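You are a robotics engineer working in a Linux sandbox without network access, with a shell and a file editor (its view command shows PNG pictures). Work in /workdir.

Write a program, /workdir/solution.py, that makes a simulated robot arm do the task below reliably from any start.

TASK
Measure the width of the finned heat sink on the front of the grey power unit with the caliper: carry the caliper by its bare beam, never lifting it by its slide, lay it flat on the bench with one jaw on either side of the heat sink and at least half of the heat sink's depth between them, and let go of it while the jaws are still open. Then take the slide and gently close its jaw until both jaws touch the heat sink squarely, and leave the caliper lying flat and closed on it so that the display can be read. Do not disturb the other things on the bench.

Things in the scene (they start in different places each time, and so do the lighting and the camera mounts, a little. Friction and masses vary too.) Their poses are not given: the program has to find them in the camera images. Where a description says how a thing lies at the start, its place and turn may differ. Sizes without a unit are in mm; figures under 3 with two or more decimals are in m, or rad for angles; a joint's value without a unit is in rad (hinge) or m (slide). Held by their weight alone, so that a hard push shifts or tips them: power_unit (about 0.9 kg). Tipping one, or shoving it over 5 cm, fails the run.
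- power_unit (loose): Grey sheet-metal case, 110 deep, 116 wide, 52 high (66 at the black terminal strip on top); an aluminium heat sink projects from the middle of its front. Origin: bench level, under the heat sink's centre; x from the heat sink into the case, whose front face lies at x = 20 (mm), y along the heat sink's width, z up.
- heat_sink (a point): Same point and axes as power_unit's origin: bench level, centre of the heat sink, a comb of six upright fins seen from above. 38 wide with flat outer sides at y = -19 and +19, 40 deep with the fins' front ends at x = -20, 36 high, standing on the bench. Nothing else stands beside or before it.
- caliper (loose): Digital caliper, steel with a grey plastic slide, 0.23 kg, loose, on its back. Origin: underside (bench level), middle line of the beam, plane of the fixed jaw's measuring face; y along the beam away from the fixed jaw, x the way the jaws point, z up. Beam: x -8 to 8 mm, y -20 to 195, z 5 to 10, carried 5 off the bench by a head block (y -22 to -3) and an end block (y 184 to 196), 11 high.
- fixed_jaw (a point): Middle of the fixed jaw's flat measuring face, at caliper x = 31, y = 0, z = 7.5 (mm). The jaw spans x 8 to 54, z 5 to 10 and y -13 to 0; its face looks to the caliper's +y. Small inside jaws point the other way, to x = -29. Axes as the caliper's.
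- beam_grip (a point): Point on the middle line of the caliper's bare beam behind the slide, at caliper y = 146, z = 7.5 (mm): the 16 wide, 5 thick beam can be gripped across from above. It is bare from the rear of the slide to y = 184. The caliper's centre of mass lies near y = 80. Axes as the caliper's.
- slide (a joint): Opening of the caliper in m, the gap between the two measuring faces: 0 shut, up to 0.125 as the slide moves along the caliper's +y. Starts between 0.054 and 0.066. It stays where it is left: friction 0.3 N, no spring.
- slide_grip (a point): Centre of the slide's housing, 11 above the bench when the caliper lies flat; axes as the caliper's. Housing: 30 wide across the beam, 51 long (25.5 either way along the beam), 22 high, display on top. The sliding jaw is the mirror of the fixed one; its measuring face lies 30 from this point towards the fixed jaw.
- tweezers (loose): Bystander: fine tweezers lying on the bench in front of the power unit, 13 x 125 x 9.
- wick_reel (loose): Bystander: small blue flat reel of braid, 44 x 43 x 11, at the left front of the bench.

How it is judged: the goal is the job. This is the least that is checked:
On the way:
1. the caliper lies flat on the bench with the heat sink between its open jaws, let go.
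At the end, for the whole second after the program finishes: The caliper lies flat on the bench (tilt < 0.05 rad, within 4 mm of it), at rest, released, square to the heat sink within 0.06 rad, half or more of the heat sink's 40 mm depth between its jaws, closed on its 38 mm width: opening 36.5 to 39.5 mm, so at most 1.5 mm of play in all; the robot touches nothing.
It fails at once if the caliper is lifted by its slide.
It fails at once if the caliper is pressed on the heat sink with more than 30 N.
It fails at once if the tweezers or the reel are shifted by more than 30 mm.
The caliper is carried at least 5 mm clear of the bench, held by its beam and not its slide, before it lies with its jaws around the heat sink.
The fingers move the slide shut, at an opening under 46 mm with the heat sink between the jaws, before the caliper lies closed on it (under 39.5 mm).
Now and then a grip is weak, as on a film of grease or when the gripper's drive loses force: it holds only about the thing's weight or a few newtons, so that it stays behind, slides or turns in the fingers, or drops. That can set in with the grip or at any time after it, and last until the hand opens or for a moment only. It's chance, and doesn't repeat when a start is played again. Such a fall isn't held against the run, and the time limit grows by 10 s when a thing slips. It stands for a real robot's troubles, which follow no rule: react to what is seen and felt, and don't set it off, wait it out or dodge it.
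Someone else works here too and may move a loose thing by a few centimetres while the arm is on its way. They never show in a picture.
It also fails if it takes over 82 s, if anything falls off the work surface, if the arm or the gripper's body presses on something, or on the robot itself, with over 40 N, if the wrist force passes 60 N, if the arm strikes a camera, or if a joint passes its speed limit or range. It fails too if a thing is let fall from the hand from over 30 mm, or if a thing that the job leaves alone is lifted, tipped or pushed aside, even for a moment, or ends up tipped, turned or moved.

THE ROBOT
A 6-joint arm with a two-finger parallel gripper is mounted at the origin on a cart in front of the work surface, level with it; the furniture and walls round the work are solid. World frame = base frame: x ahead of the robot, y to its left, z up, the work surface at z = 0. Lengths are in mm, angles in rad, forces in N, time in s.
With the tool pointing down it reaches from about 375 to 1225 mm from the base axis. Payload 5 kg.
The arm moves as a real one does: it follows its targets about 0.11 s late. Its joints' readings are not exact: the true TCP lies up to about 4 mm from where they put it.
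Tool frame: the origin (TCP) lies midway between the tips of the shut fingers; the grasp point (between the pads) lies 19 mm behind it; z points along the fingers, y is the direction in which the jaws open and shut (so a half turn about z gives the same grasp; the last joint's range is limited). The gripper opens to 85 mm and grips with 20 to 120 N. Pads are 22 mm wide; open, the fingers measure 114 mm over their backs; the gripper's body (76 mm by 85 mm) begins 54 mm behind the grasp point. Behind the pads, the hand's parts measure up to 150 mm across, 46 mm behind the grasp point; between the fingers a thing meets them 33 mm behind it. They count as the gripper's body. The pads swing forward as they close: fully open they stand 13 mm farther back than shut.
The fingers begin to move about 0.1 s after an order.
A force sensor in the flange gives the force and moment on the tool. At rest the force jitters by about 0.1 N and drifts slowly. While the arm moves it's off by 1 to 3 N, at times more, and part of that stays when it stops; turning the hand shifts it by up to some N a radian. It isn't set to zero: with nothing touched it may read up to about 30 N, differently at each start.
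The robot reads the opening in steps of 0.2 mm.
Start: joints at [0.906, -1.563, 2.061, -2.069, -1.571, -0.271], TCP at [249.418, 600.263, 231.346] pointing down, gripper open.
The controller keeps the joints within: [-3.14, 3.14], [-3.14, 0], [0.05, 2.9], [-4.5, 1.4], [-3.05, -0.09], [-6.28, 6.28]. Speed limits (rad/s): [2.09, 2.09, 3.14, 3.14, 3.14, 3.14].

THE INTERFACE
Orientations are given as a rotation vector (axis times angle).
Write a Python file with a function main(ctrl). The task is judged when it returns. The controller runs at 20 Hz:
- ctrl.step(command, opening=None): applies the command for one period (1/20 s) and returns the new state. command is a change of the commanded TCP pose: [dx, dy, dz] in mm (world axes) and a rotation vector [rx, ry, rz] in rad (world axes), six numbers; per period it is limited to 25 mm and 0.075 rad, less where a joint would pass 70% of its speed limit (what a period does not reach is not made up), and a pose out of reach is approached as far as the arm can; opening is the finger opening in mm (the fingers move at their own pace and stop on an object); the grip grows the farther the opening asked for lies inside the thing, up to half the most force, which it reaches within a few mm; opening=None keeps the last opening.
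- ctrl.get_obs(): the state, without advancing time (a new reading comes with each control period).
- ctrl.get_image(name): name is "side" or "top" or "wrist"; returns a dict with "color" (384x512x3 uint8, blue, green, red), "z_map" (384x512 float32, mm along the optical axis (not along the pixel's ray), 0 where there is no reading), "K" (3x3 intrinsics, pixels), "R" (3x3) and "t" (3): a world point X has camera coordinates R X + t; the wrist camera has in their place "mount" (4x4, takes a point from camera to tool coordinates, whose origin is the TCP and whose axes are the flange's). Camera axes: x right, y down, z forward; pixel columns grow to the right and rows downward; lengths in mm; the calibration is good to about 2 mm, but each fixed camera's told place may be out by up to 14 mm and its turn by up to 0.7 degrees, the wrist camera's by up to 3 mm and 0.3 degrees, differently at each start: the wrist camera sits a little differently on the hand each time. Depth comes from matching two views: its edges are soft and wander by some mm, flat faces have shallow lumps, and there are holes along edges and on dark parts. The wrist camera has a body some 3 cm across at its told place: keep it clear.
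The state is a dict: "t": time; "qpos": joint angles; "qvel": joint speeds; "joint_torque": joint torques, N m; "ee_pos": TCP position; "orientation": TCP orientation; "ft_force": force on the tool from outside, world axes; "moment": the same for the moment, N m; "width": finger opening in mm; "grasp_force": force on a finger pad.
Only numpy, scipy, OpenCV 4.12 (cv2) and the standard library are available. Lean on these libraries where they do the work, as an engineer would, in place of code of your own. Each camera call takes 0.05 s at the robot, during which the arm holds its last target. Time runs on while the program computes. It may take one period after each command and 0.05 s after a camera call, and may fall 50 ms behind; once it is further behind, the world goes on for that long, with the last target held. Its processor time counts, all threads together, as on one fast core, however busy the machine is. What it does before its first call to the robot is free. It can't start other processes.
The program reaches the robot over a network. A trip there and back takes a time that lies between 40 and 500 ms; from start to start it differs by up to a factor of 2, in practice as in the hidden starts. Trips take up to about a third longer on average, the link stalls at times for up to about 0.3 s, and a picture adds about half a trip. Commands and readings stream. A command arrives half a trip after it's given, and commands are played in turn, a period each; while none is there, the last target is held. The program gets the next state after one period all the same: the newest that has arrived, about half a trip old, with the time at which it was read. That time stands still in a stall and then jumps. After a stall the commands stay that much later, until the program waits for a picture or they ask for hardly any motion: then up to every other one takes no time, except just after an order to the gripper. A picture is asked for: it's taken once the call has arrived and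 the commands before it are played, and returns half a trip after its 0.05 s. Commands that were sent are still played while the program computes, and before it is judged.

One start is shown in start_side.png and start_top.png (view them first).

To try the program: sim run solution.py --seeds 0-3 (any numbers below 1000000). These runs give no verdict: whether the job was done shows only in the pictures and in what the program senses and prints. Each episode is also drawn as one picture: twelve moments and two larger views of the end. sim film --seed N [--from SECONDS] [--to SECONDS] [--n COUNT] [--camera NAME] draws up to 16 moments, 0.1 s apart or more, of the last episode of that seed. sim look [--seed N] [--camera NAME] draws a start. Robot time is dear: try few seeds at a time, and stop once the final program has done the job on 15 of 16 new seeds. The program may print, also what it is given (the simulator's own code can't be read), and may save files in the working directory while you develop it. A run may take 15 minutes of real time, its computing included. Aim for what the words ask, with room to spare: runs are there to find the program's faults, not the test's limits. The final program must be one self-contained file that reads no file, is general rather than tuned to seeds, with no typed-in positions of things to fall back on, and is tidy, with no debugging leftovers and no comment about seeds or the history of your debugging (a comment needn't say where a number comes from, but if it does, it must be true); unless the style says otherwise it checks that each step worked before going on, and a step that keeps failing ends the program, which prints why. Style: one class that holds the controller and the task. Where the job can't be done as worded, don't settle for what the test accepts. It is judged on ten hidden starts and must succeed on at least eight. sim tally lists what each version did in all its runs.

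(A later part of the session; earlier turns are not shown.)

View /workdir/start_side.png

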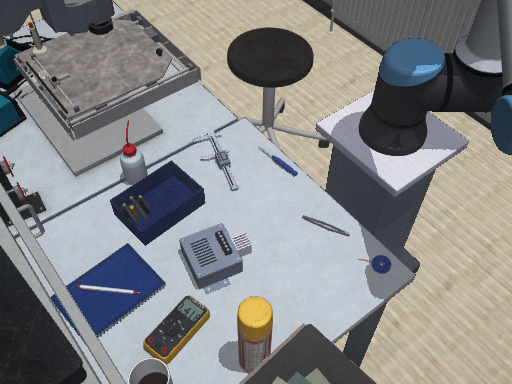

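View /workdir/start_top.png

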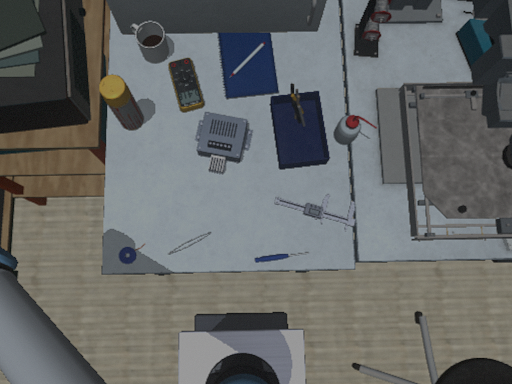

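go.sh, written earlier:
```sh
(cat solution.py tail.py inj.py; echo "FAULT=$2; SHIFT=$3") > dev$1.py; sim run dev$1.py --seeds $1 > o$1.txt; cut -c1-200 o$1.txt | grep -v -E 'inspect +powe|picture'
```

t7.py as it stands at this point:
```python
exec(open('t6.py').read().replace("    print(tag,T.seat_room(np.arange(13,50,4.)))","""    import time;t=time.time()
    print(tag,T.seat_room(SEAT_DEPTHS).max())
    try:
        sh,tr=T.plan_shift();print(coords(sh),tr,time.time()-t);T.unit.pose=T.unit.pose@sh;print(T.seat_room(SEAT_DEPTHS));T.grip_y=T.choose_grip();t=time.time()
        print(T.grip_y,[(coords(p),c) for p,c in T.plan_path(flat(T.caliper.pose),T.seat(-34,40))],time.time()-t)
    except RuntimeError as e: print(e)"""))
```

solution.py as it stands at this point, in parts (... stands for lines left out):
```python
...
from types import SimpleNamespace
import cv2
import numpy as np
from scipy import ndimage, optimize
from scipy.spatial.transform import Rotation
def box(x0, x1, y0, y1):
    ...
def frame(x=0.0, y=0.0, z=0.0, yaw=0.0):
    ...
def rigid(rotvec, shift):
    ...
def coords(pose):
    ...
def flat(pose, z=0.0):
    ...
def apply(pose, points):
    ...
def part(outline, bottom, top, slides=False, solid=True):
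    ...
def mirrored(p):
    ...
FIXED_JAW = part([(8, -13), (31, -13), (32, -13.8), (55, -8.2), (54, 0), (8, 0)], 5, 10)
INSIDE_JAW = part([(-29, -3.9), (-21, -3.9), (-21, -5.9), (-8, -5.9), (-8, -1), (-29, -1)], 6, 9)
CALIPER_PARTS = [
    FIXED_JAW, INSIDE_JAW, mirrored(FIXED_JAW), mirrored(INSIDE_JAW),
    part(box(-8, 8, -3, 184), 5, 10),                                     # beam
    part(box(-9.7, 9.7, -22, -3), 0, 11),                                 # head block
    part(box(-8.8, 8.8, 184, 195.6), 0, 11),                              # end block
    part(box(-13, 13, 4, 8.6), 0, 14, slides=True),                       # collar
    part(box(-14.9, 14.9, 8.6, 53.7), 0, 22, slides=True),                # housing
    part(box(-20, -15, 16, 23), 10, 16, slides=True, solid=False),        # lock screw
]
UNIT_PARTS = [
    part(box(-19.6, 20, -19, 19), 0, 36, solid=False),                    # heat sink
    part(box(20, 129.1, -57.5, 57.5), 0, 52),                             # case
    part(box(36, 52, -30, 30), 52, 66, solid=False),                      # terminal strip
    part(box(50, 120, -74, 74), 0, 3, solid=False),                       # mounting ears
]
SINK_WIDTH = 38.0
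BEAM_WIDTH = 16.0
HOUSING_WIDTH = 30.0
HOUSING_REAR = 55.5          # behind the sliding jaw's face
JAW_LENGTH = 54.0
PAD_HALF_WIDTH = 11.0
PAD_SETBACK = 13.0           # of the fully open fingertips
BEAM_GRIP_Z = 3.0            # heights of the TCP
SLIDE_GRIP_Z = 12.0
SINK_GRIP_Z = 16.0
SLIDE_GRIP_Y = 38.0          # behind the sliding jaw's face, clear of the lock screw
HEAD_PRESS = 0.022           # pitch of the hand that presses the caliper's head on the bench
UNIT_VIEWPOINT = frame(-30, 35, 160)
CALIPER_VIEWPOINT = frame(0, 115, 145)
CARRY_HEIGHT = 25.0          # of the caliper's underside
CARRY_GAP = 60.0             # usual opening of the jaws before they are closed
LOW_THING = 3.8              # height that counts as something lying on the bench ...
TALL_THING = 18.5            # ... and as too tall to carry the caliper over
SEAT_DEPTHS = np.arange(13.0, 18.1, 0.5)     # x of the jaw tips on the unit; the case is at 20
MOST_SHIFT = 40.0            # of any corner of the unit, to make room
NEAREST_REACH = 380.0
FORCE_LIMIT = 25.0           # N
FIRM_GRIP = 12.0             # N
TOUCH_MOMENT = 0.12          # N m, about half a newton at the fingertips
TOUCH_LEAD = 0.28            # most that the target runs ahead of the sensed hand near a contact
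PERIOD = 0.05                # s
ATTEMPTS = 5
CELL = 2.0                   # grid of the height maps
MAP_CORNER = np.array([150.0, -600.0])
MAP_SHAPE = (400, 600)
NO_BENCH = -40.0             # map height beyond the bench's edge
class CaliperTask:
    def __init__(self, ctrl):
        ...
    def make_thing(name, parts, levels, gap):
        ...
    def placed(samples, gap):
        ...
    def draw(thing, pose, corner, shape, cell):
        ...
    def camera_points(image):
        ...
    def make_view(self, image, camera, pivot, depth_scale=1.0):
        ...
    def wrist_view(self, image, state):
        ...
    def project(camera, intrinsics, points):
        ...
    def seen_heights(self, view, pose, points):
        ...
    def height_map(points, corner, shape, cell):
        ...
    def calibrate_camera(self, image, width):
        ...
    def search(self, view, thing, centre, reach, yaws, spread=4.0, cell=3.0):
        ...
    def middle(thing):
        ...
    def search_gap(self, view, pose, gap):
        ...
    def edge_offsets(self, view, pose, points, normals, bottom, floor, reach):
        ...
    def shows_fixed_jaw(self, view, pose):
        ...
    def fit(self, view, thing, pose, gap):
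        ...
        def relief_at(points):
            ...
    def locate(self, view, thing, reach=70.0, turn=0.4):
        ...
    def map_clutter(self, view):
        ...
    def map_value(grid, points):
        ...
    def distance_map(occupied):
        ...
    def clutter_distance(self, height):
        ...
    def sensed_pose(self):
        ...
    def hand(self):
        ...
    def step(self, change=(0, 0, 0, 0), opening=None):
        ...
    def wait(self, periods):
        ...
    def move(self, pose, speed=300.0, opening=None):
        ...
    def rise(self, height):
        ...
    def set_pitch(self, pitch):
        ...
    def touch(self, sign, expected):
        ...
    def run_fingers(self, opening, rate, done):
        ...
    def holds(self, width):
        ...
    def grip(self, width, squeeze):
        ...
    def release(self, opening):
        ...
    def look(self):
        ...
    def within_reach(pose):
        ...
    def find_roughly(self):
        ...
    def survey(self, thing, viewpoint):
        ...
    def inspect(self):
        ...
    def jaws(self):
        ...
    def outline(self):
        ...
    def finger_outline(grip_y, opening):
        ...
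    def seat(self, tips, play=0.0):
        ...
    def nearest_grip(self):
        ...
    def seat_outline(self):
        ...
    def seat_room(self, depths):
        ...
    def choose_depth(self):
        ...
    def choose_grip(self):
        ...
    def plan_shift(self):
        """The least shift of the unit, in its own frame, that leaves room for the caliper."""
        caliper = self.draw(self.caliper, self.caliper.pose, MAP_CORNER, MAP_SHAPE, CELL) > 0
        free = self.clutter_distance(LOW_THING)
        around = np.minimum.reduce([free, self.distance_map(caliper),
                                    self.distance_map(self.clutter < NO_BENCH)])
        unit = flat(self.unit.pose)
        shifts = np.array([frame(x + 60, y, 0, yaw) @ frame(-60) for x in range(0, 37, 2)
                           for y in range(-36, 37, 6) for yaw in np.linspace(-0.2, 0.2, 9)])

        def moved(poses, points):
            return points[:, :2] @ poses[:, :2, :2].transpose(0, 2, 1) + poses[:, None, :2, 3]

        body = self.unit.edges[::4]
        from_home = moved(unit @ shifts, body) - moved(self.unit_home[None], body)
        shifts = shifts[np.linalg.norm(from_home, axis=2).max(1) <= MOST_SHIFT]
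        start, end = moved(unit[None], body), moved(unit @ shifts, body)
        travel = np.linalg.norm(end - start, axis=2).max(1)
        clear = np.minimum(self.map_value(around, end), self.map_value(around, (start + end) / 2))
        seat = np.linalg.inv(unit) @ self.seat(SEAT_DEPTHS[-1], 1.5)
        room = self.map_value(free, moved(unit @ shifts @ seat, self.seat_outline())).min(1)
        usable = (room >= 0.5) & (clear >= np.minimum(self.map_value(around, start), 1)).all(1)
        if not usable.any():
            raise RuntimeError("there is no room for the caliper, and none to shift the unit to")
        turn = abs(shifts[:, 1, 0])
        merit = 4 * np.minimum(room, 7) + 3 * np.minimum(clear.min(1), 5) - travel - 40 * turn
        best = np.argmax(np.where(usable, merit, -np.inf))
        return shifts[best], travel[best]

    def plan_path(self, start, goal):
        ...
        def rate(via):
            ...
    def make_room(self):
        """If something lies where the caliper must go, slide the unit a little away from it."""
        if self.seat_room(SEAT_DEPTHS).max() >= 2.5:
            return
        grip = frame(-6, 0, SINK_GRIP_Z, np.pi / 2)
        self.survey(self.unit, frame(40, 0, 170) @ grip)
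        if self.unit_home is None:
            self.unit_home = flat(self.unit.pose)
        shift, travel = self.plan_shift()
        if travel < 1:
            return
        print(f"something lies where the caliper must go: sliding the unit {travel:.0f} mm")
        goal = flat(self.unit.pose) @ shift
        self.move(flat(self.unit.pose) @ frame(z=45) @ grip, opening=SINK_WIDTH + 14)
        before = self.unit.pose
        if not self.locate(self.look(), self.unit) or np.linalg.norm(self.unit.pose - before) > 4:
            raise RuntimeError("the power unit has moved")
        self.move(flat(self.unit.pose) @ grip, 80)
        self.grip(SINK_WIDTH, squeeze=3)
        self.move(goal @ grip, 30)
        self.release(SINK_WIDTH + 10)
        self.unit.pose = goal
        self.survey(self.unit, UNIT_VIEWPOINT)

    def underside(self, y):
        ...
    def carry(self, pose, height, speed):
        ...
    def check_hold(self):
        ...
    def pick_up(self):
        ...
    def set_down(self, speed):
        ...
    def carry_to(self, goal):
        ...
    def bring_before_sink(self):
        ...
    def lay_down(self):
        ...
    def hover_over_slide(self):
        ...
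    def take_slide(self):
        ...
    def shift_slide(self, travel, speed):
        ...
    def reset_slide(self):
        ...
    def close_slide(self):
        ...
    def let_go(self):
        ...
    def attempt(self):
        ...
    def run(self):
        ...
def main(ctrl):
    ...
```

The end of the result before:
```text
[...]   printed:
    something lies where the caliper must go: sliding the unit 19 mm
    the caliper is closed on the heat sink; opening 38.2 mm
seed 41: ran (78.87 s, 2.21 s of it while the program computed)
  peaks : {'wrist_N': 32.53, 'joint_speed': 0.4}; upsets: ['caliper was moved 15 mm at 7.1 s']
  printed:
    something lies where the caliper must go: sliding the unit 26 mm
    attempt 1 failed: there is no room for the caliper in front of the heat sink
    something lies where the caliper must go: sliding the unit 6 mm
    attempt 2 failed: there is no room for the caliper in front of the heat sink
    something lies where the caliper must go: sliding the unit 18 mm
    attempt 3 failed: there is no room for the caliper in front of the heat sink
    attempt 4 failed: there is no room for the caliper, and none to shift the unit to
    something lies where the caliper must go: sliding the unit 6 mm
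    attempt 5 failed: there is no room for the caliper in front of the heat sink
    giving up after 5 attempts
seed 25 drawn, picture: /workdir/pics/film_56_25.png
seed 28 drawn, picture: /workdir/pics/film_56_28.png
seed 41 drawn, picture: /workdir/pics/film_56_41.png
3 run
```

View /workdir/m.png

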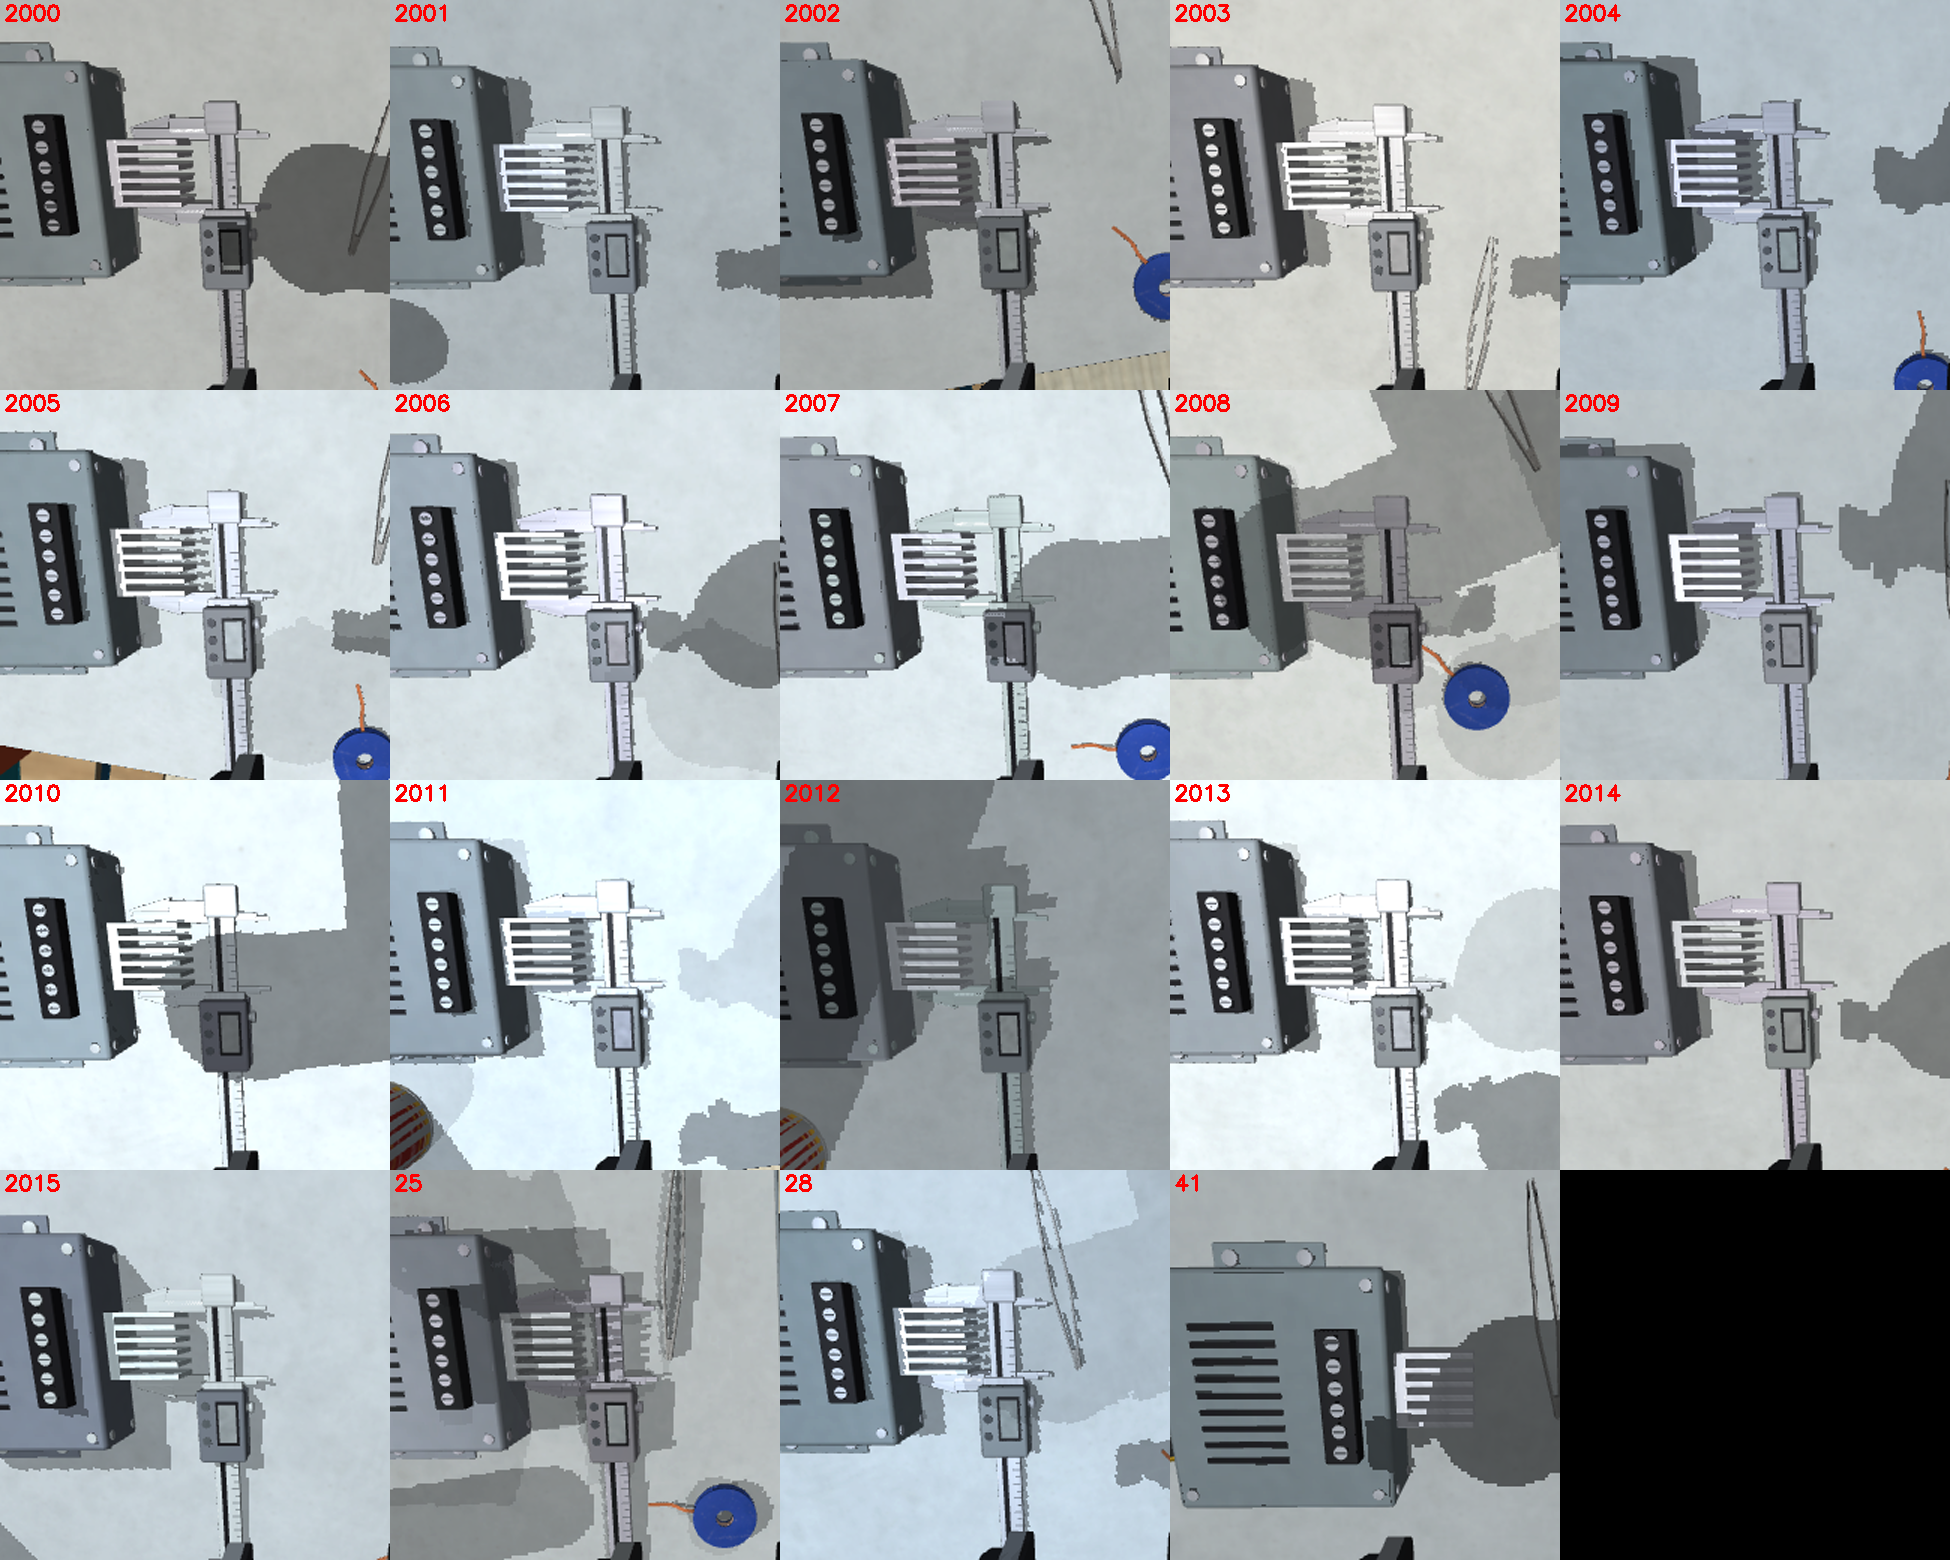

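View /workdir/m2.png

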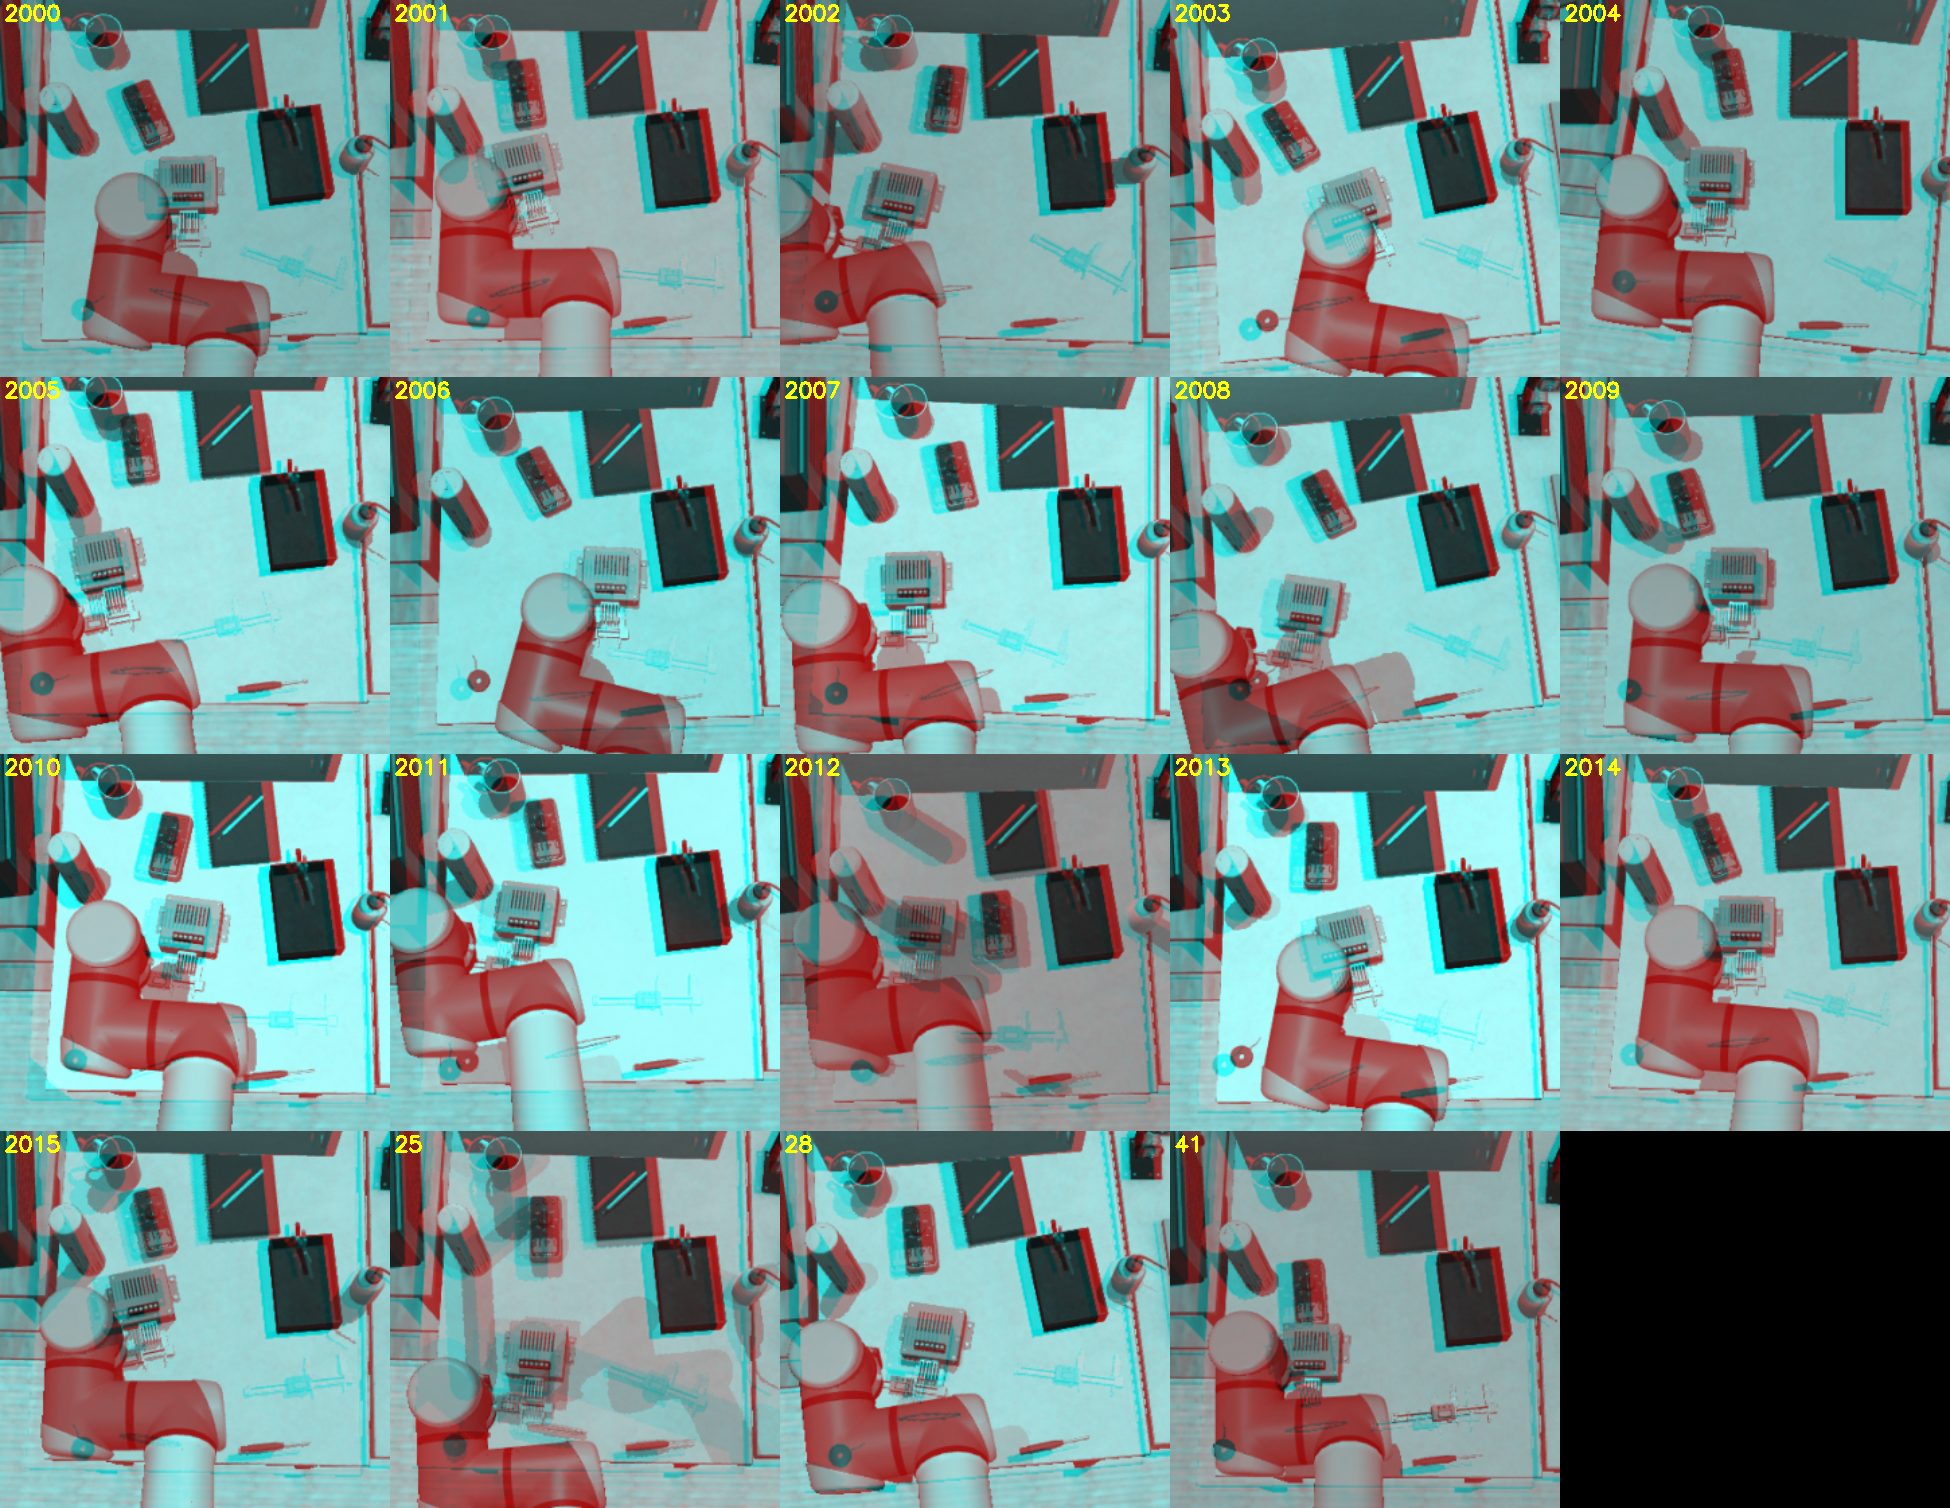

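```bash
cd /workdir; python3 - <<'E'
s=open('solution.py').read()
def rep(a,b):
    global s
    assert s.count(a)==1,(a,s.count(a))
    s=s.replace(a,b)
rep('''"""The least shift of the unit, in its own frame, that leaves room for the caliper."""''','''"""A small shift of the unit that leaves room for the caliper, and its length; or None."""''')
rep('''        usable = (room >= 0.5) & (clear >= np.minimum(self.map_value(around, start), 1)).all(1)
        if not usable.any():
            raise RuntimeError("there is no room for the caliper, and none to shift the unit to")
''','''        # The camera misses the last few mm beside the unit, so nothing may come nearer than that.
        safe = (clear >= np.minimum(self.map_value(around, start), 7)).all(1)
        usable = safe & (room >= ENOUGH_ROOM)
        if not usable.any():
            return None, 0.0
''')
rep("3 * np.minimum(clear.min(1), 5)","np.minimum(clear.min(1), 12)")
rep("self.seat_room(SEAT_DEPTHS).max() >= 2.5","self.seat_room(SEAT_DEPTHS).max() >= ENOUGH_ROOM")
rep("MOST_SHIFT = ","ENOUGH_ROOM = 2.5            # between the seated caliper and other things\nMOST_SHIFT = ")
rep("        if travel < 1:\n","        if shift is None or travel < 1:\n")
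open('solution.py','w').write(s)
t=open('t7.py').read().replace("sh,tr=T.plan_shift();","T.unit_home=flat(T.unit.pose);sh,tr=T.plan_shift();sh=np.eye(4) if sh is None else sh;");open('t7.py','w').write(t)
E
awk 'length>100{print FILENAME": "FNR}' solution.py
OMP_NUM_THREADS=1 python3 t7.py 87781:3 4457:3 87069:3 15368:3 41785:3 18419:3 17963:3 93816:3 97903:3 38853:3| grep -v array
sim film --seed 2004 --from 11 --to 40 --n 12 --camera side; sim film --seed 2011 --from 11 --to 40 --n 12 --camera side
```

```text
87781 -1.0
[ 8. -6.  0. -0.] 10.000000000000057 0.11052513122558594
[3.   3.   3.   3.   4.6  4.6  5.   5.   6.19 6.19 7.  ]
4457 -1.0
[ 0.  0.  0. -0.] 0.0 0.07725405693054199
[-1. -1. -1. -1. -1. -1. -1. -1. -1. -1. -1.]
there is no room for the caliper in front of the heat sink
87069 -1.0
[20.  0.  0. -0.] 20.000000000000078 0.09987473487854004
[1. 3. 3. 3. 3. 5. 5. 5. 5. 7. 7.]
15368 -1.0
[10.  0.  0. -0.] 10.00000000000005 0.07616639137268066
[1. 1. 3. 3. 3. 3. 5. 5. 5. 5. 7.]
41785 -1.0
[12.  6.  0. -0.] 13.41640786499881 0.08734297752380371
[3.39 3.39 3.39 5.39 5.39 5.39 5.39 7.39 7.39 7.39 7.39]
18419 -1.0
[  1.2  -17.92   0.     0.2 ] 22.17334604734098 0.09404397010803223
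[6.19 6.19 7.79 7.79 7.79 7.79 9.79 9.79 8.99 8.99 7.79]
17963 -1.0
[12.07  3.    0.   -0.05] 15.885887482632656 0.0850532054901123
[1.8  3.   3.   3.   3.39 4.6  5.   5.   5.39 6.19 7.  ]
93816 -1.0
[16.  0.  0. -0.] 16.00000000000003 0.08941793441772461
[1.   3.   3.   3.   3.   4.6  4.6  4.6  5.39 7.39 7.39]
97903 -1.0
[16.  0.  0. -0.] 16.000000000000085 0.08086395263671875
[3.   4.6  4.6  4.6  5.   5.39 6.19 6.19 7.   7.39 7.79]
38853 -1.0
[10.  6.  0. -0.] 11.661903789690667 0.07771182060241699
[1. 1. 3. 3. 3. 3. 5. 5. 5. 5. 7.]
picture: /workdir/pics/part_2_2004.png
picture: /workdir/pics/part_3_2011.png
```

View /workdir/pics/part_2_2004.png

View /workdir/pics/part_3_2011.png

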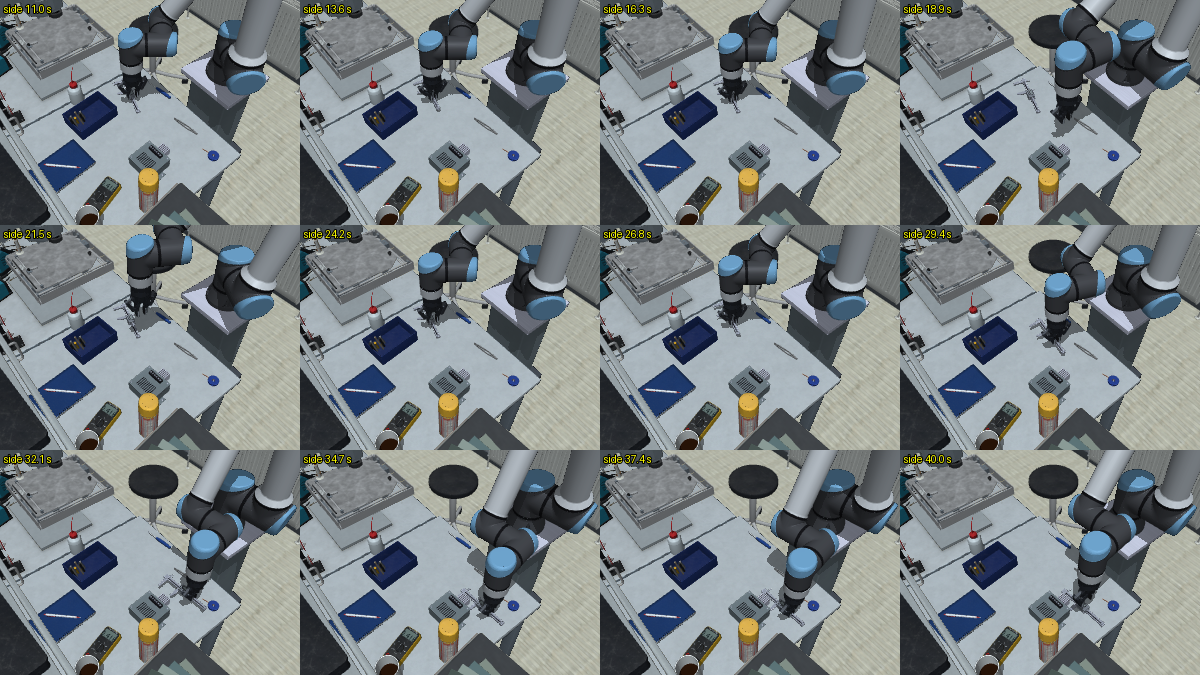

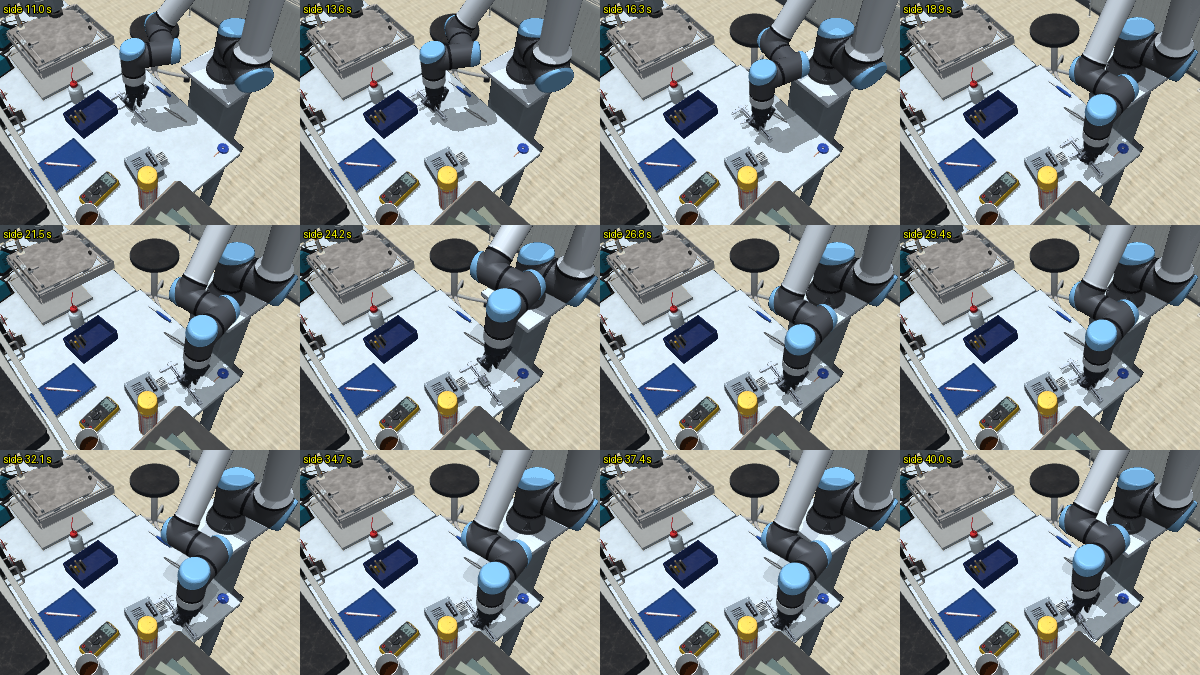

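```bash
cd /workdir; (sim run solution.py --seeds 3000-3015; sim run solution.py --seeds 41,45) | tee final.txt | grep -v -E 'picture|printed' | sed 's/(forces smoothed.*limit)//'
python3 - <<'E'
import cv2,numpy as np,re
f=re.findall(r'picture: (\S+)',open('final.txt').read())
W=[];T=[]
for a in f:
    im=cv2.imread(a);n=a.split('_')[-1][:-4]
    w=cv2.resize(im[700:960,90:350],(320,320),interpolation=cv2.INTER_CUBIC);cv2.putText(w,n,(4,20),0,.7,(0,0,255),2);W.append(w)
    g=[cv2.cvtColor(x,cv2.COLOR_BGR2GRAY)[60:220,90:250] for x in(im[:225,:300],im[450:675,900:])]
    t=cv2.resize(np.dstack([g[1],g[1],g[0]]),(320,320),interpolation=cv2.INTER_CUBIC);cv2.putText(t,n,(4,20),0,.7,(0,255,255),2);T.append(t)
for L,o in((W,'m.png'),(T,'m2.png')):
    cv2.imwrite(o,np.vstack([np.hstack(L[i:i+6]) for i in range(0,len(L),6)]))
E
```

View /workdir/m.png

View /workdir/m2.png

```text
seed 3000: ran (37.12 s, 1.27 s of it while the program computed)
  peaks : {'wrist_N': 7.26, 'joint_speed': 0.31}; upsets: ['caliper was moved 17 mm at 7.8 s']
    the caliper is closed on the heat sink; opening 38.4 mm
seed 3001: ran (45.03 s, 1.4 s of it while the program computed)
  peaks : {'wrist_N': 7.21, 'joint_speed': 0.29}
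    attempt 1 failed: the caliper slipped in the fingers
    the caliper is closed on the heat sink; opening 38.0 mm
seed 3002: ran (36.63 s, 1.2 s of it while the program computed)
  peaks : {'wrist_N': 7.4, 'joint_speed': 0.31}
    the caliper is closed on the heat sink; opening 38.2 mm
seed 3003: ran (35.25 s, 1.27 s of it while the program computed)
  peaks : {'wrist_N': 7.15, 'joint_speed': 0.3}
    the caliper is closed on the heat sink; opening 38.2 mm
seed 3004: ran (38.34 s, 1.22 s of it while the program computed)
  peaks : {'wrist_N': 6.63, 'joint_speed': 0.3}
    the caliper is closed on the heat sink; opening 37.9 mm
seed 3005: ran (33.64 s, 1.23 s of it while the program computed)
  peaks : {'wrist_N': 7.41, 'joint_speed': 0.29}; upsets: ['caliper was moved 35 mm at 7.0 s']
    the caliper is closed on the heat sink; opening 38.2 mm
seed 3006: ran (47.74 s, 1.44 s of it while the program computed)
  peaks : {'wrist_N': 15.68, 'joint_speed': 0.4}; upsets: ['caliper was moved 27 mm at 7.4 s']
    something lies where the caliper must go: sliding the unit 8 mm
    the caliper is closed on the heat sink; opening 37.8 mm
seed 3007: ran (66.47 s, 1.37 s of it while the program computed)
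  peaks : {'wrist_N': 7.98, 'joint_speed': 0.32}; upsets: ['caliper was moved 22 mm at 8.1 s']
    attempt 1 failed: the caliper slipped in the fingers
    attempt 2 failed: the caliper slipped in the fingers
    the caliper is closed on the heat sink; opening 38.1 mm
seed 3008: ran (34.98 s, 1.23 s of it while the program computed)
  peaks : {'wrist_N': 7.06, 'joint_speed': 0.32}; upsets: ['caliper was moved 26 mm at 6.8 s']
    the caliper is closed on the heat sink; opening 38.1 mm
seed 3009: ran (37.55 s, 1.27 s of it while the program computed)
  peaks : {'wrist_N': 7.61, 'joint_speed': 0.31}; upsets: ['caliper was moved 21 mm at 7.5 s']
    the caliper is closed on the heat sink; opening 37.7 mm
seed 3010: ran (38.88 s, 1.23 s of it while the program computed)
  peaks : {'wrist_N': 7.42, 'joint_speed': 0.31}; upsets: ['caliper was moved 18 mm at 7.9 s']
    the caliper is closed on the heat sink; opening 38.0 mm
seed 3011: ran (35.26 s, 1.24 s of it while the program computed)
  peaks : {'wrist_N': 7.0, 'joint_speed': 0.32}; upsets: ['caliper was moved 27 mm at 7.2 s']
    the caliper is closed on the heat sink; opening 38.1 mm
seed 3012: ran (52.53 s, 1.4 s of it while the program computed)
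  peaks : {'wrist_N': 17.97, 'joint_speed': 0.4}
    something lies where the caliper must go: sliding the unit 23 mm
    the caliper is closed on the heat sink; opening 38.2 mm
seed 3013: ran (35.12 s, 1.17 s of it while the program computed)
  peaks : {'wrist_N': 9.46, 'joint_speed': 0.26}
    the caliper is closed on the heat sink; opening 37.9 mm
seed 3014: ran (34.62 s, 1.28 s of it while the program computed)
  peaks : {'wrist_N': 8.88, 'joint_speed': 0.31}; upsets: ['caliper was moved 22 mm at 6.7 s']
    the caliper is closed on the heat sink; opening 38.1 mm
seed 3015: ran (37.95 s, 1.22 s of it while the program computed)
  peaks : {'wrist_N': 7.37, 'joint_speed': 0.29}; upsets: ['caliper was moved 17 mm at 7.3 s']
    the caliper is closed on the heat sink; opening 37.9 mm
16 run
seed 41: ran (49.43 s, 2.31 s of it while the program computed)
  peaks : {'wrist_N': 2.73, 'joint_speed': 0.39}; upsets: ['caliper was moved 15 mm at 7.1 s']
    attempt 1 failed: there is no room for the caliper in front of the heat sink
    attempt 2 failed: there is no room for the caliper in front of the heat sink
    attempt 3 failed: there is no room for the caliper in front of the heat sink
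    attempt 4 failed: there is no room for the caliper in front of the heat sink
    attempt 5 failed: there is no room for the caliper in front of the heat sink
    giving up after 5 attempts
seed 45: ran (51.79 s, 1.44 s of it while the program computed)
  peaks : {'wrist_N': 14.97, 'joint_speed': 0.4}
    something lies where the caliper must go: sliding the unit 12 mm
    the caliper is closed on the heat sink; opening 38.0 mm
2 run
```

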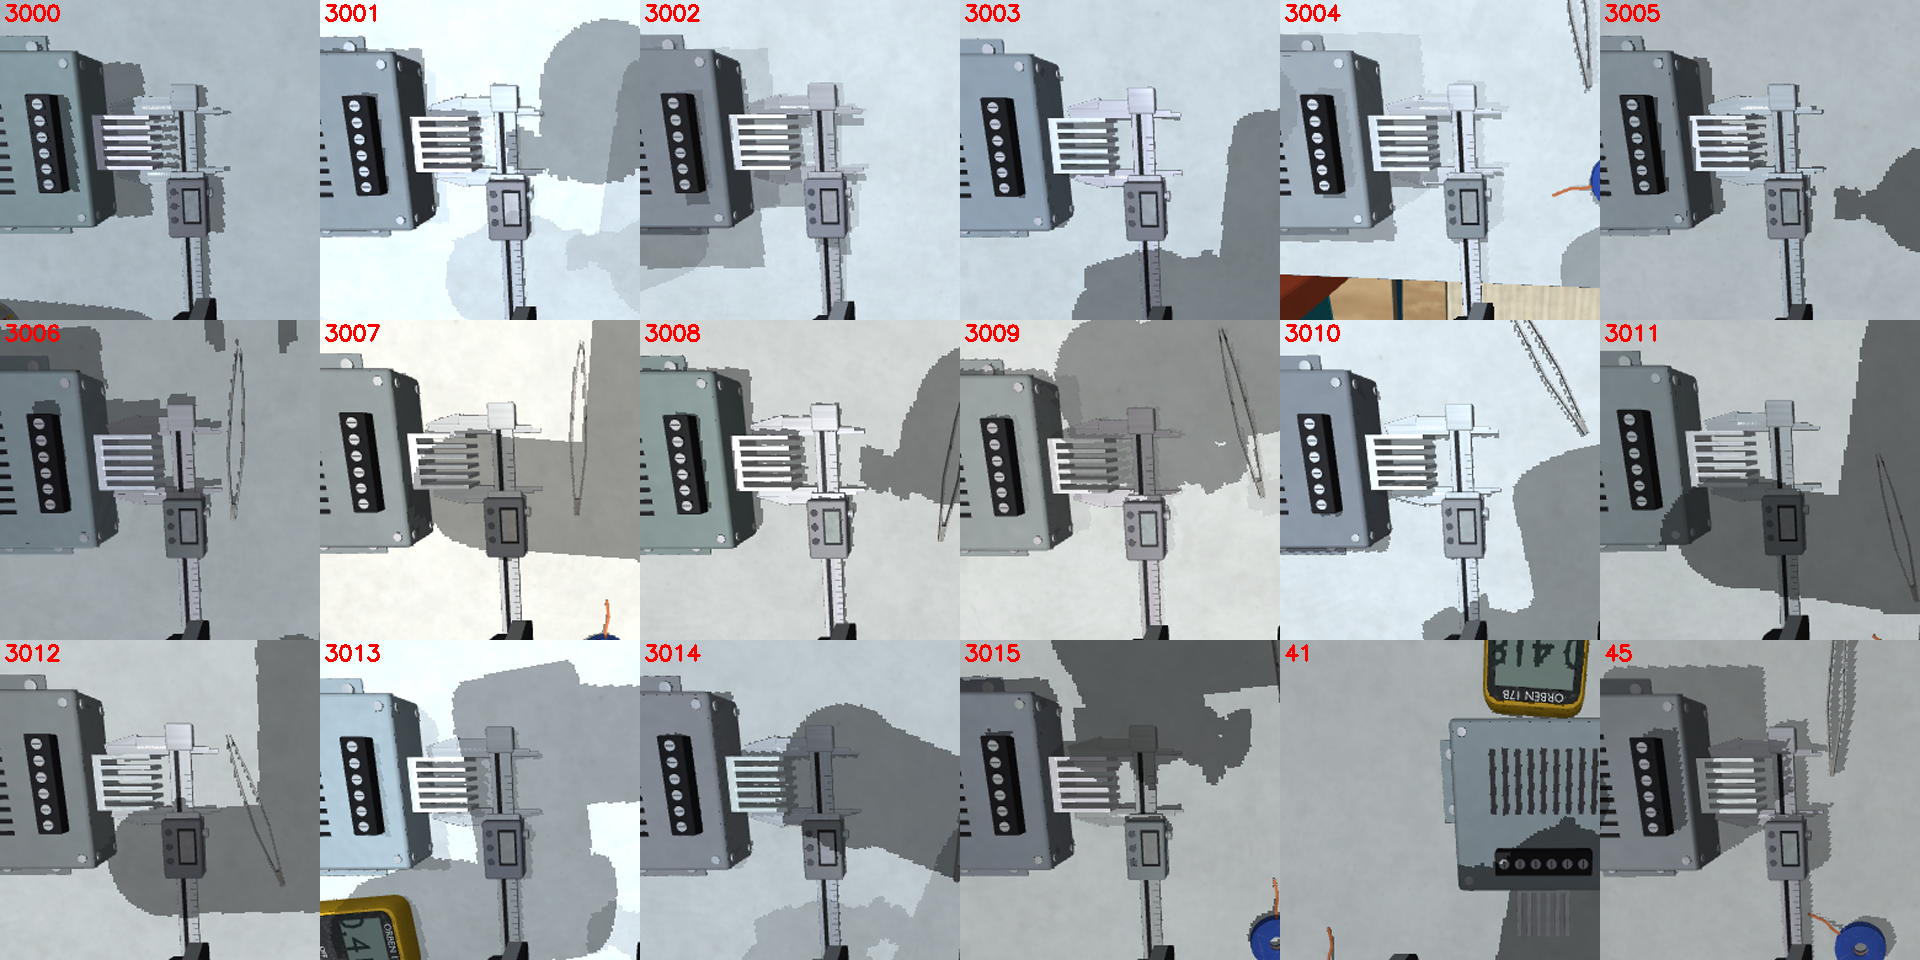

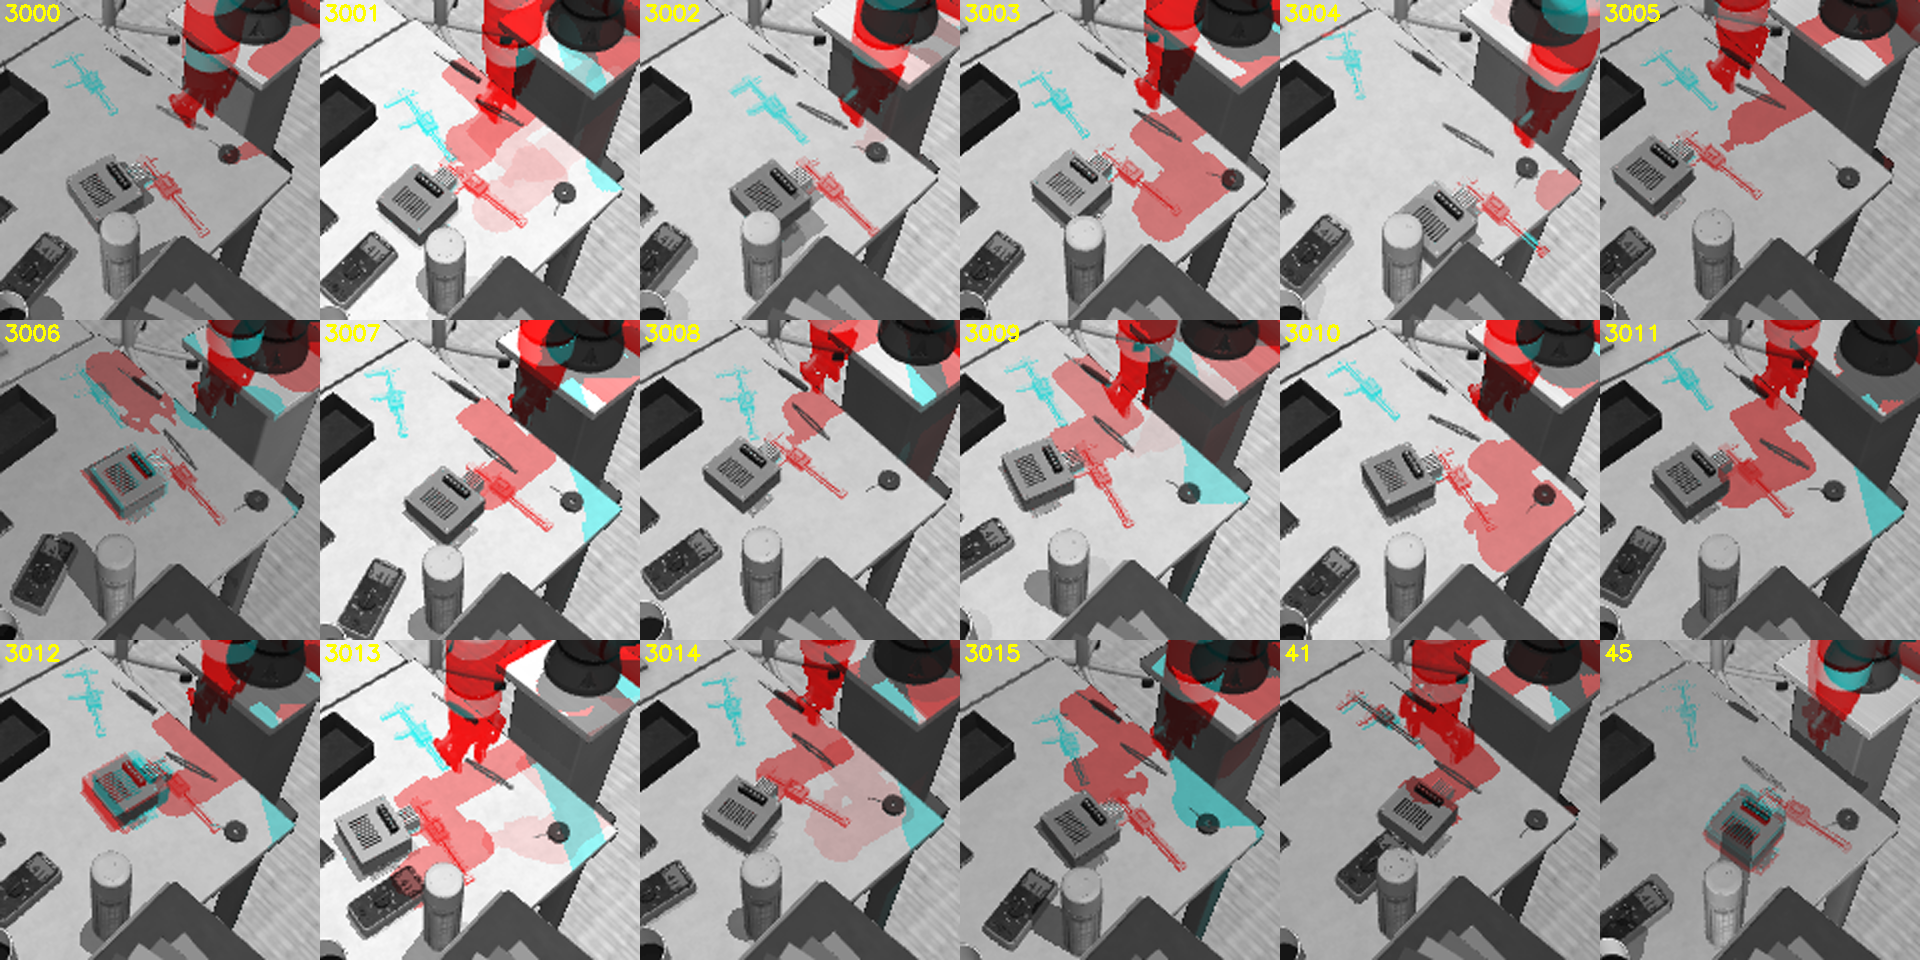

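```bash
cd /workdir; mkdir -p scratch; mv an.py dev*.py inj.py lg.py probe*.py t[0-9].py tail.py v[0-9].py go.sh *.txt m.png m2.png d scratch/; rm -rf __pycache__; sim tally | tail -12; grep -n -i -E 'seed|open\(|pickle|debug' solution.py; ls
```

```text
version 9, dev.py: 6 runs, on seeds 100-105; peak wrist force 18 N, highest fall 0 mm, largest shift of a thing to be left alone 0 mm
version 10, dev106.py: 1 runs, on seeds 106; peak wrist force 0 N, highest fall 0 mm, largest shift of a thing to be left alone 0 mm
version 11, dev107.py: 1 runs, on seeds 107; peak wrist force 0 N, highest fall 0 mm, largest shift of a thing to be left alone 0 mm
version 12, dev108.py: 1 runs, on seeds 108; peak wrist force 0 N, highest fall 0 mm, largest shift of a thing to be left alone 0 mm
version 13, dev106.py: 1 runs, on seeds 106; peak wrist force 8 N, highest fall 8 mm, largest shift of a thing to be left alone 0 mm
version 14, dev107.py: 1 runs, on seeds 107; peak wrist force 8 N, highest fall 11 mm, largest shift of a thing to be left alone 0 mm
version 15, dev108.py: 1 runs, on seeds 108; peak wrist force 8 N, highest fall 0 mm, largest shift of a thing to be left alone 0 mm
version 16, dev109.py: 1 runs, on seeds 109; peak wrist force 14 N, highest fall 2 mm, largest shift of a thing to be left alone 0 mm
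version 17, dev110.py: 1 runs, on seeds 110; peak wrist force 8 N, highest fall 0 mm, largest shift of a thing to be left alone 0 mm
version 18, dev111.py: 1 runs, on seeds 111; peak wrist force 10 N, highest fall 0 mm, largest shift of a thing to be left alone 0 mm
version 19, solution.py: 19 runs, on seeds 25,28,41,2000-2015; peak wrist force 32 N, highest fall 0 mm, largest shift of a thing to be left alone 0 mm
version 20, solution.py as it stands: 18 runs, on seeds 41,45,3000-3015; peak wrist force 18 N, highest fall 0 mm, largest shift of a thing to be left alone 0 mm
pics
scratch
solution.py
start_side.png
start_top.png
```

```bash
cd /workdir; sim tally | head -9
```

```text
versions 1-8: 22 runs
version 9, dev.py: 6 runs, on seeds 100-105; peak wrist force 18 N, highest fall 0 mm, largest shift of a thing to be left alone 0 mm
version 10, dev106.py: 1 runs, on seeds 106; peak wrist force 0 N, highest fall 0 mm, largest shift of a thing to be left alone 0 mm
version 11, dev107.py: 1 runs, on seeds 107; peak wrist force 0 N, highest fall 0 mm, largest shift of a thing to be left alone 0 mm
version 12, dev108.py: 1 runs, on seeds 108; peak wrist force 0 N, highest fall 0 mm, largest shift of a thing to be left alone 0 mm
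version 13, dev106.py: 1 runs, on seeds 106; peak wrist force 8 N, highest fall 8 mm, largest shift of a thing to be left alone 0 mm
version 14, dev107.py: 1 runs, on seeds 107; peak wrist force 8 N, highest fall 11 mm, largest shift of a thing to be left alone 0 mm
version 15, dev108.py: 1 runs, on seeds 108; peak wrist force 8 N, highest fall 0 mm, largest shift of a thing to be left alone 0 mm
version 16, dev109.py: 1 runs, on seeds 109; peak wrist force 14 N, highest fall 2 mm, largest shift of a thing to be left alone 0 mm
```

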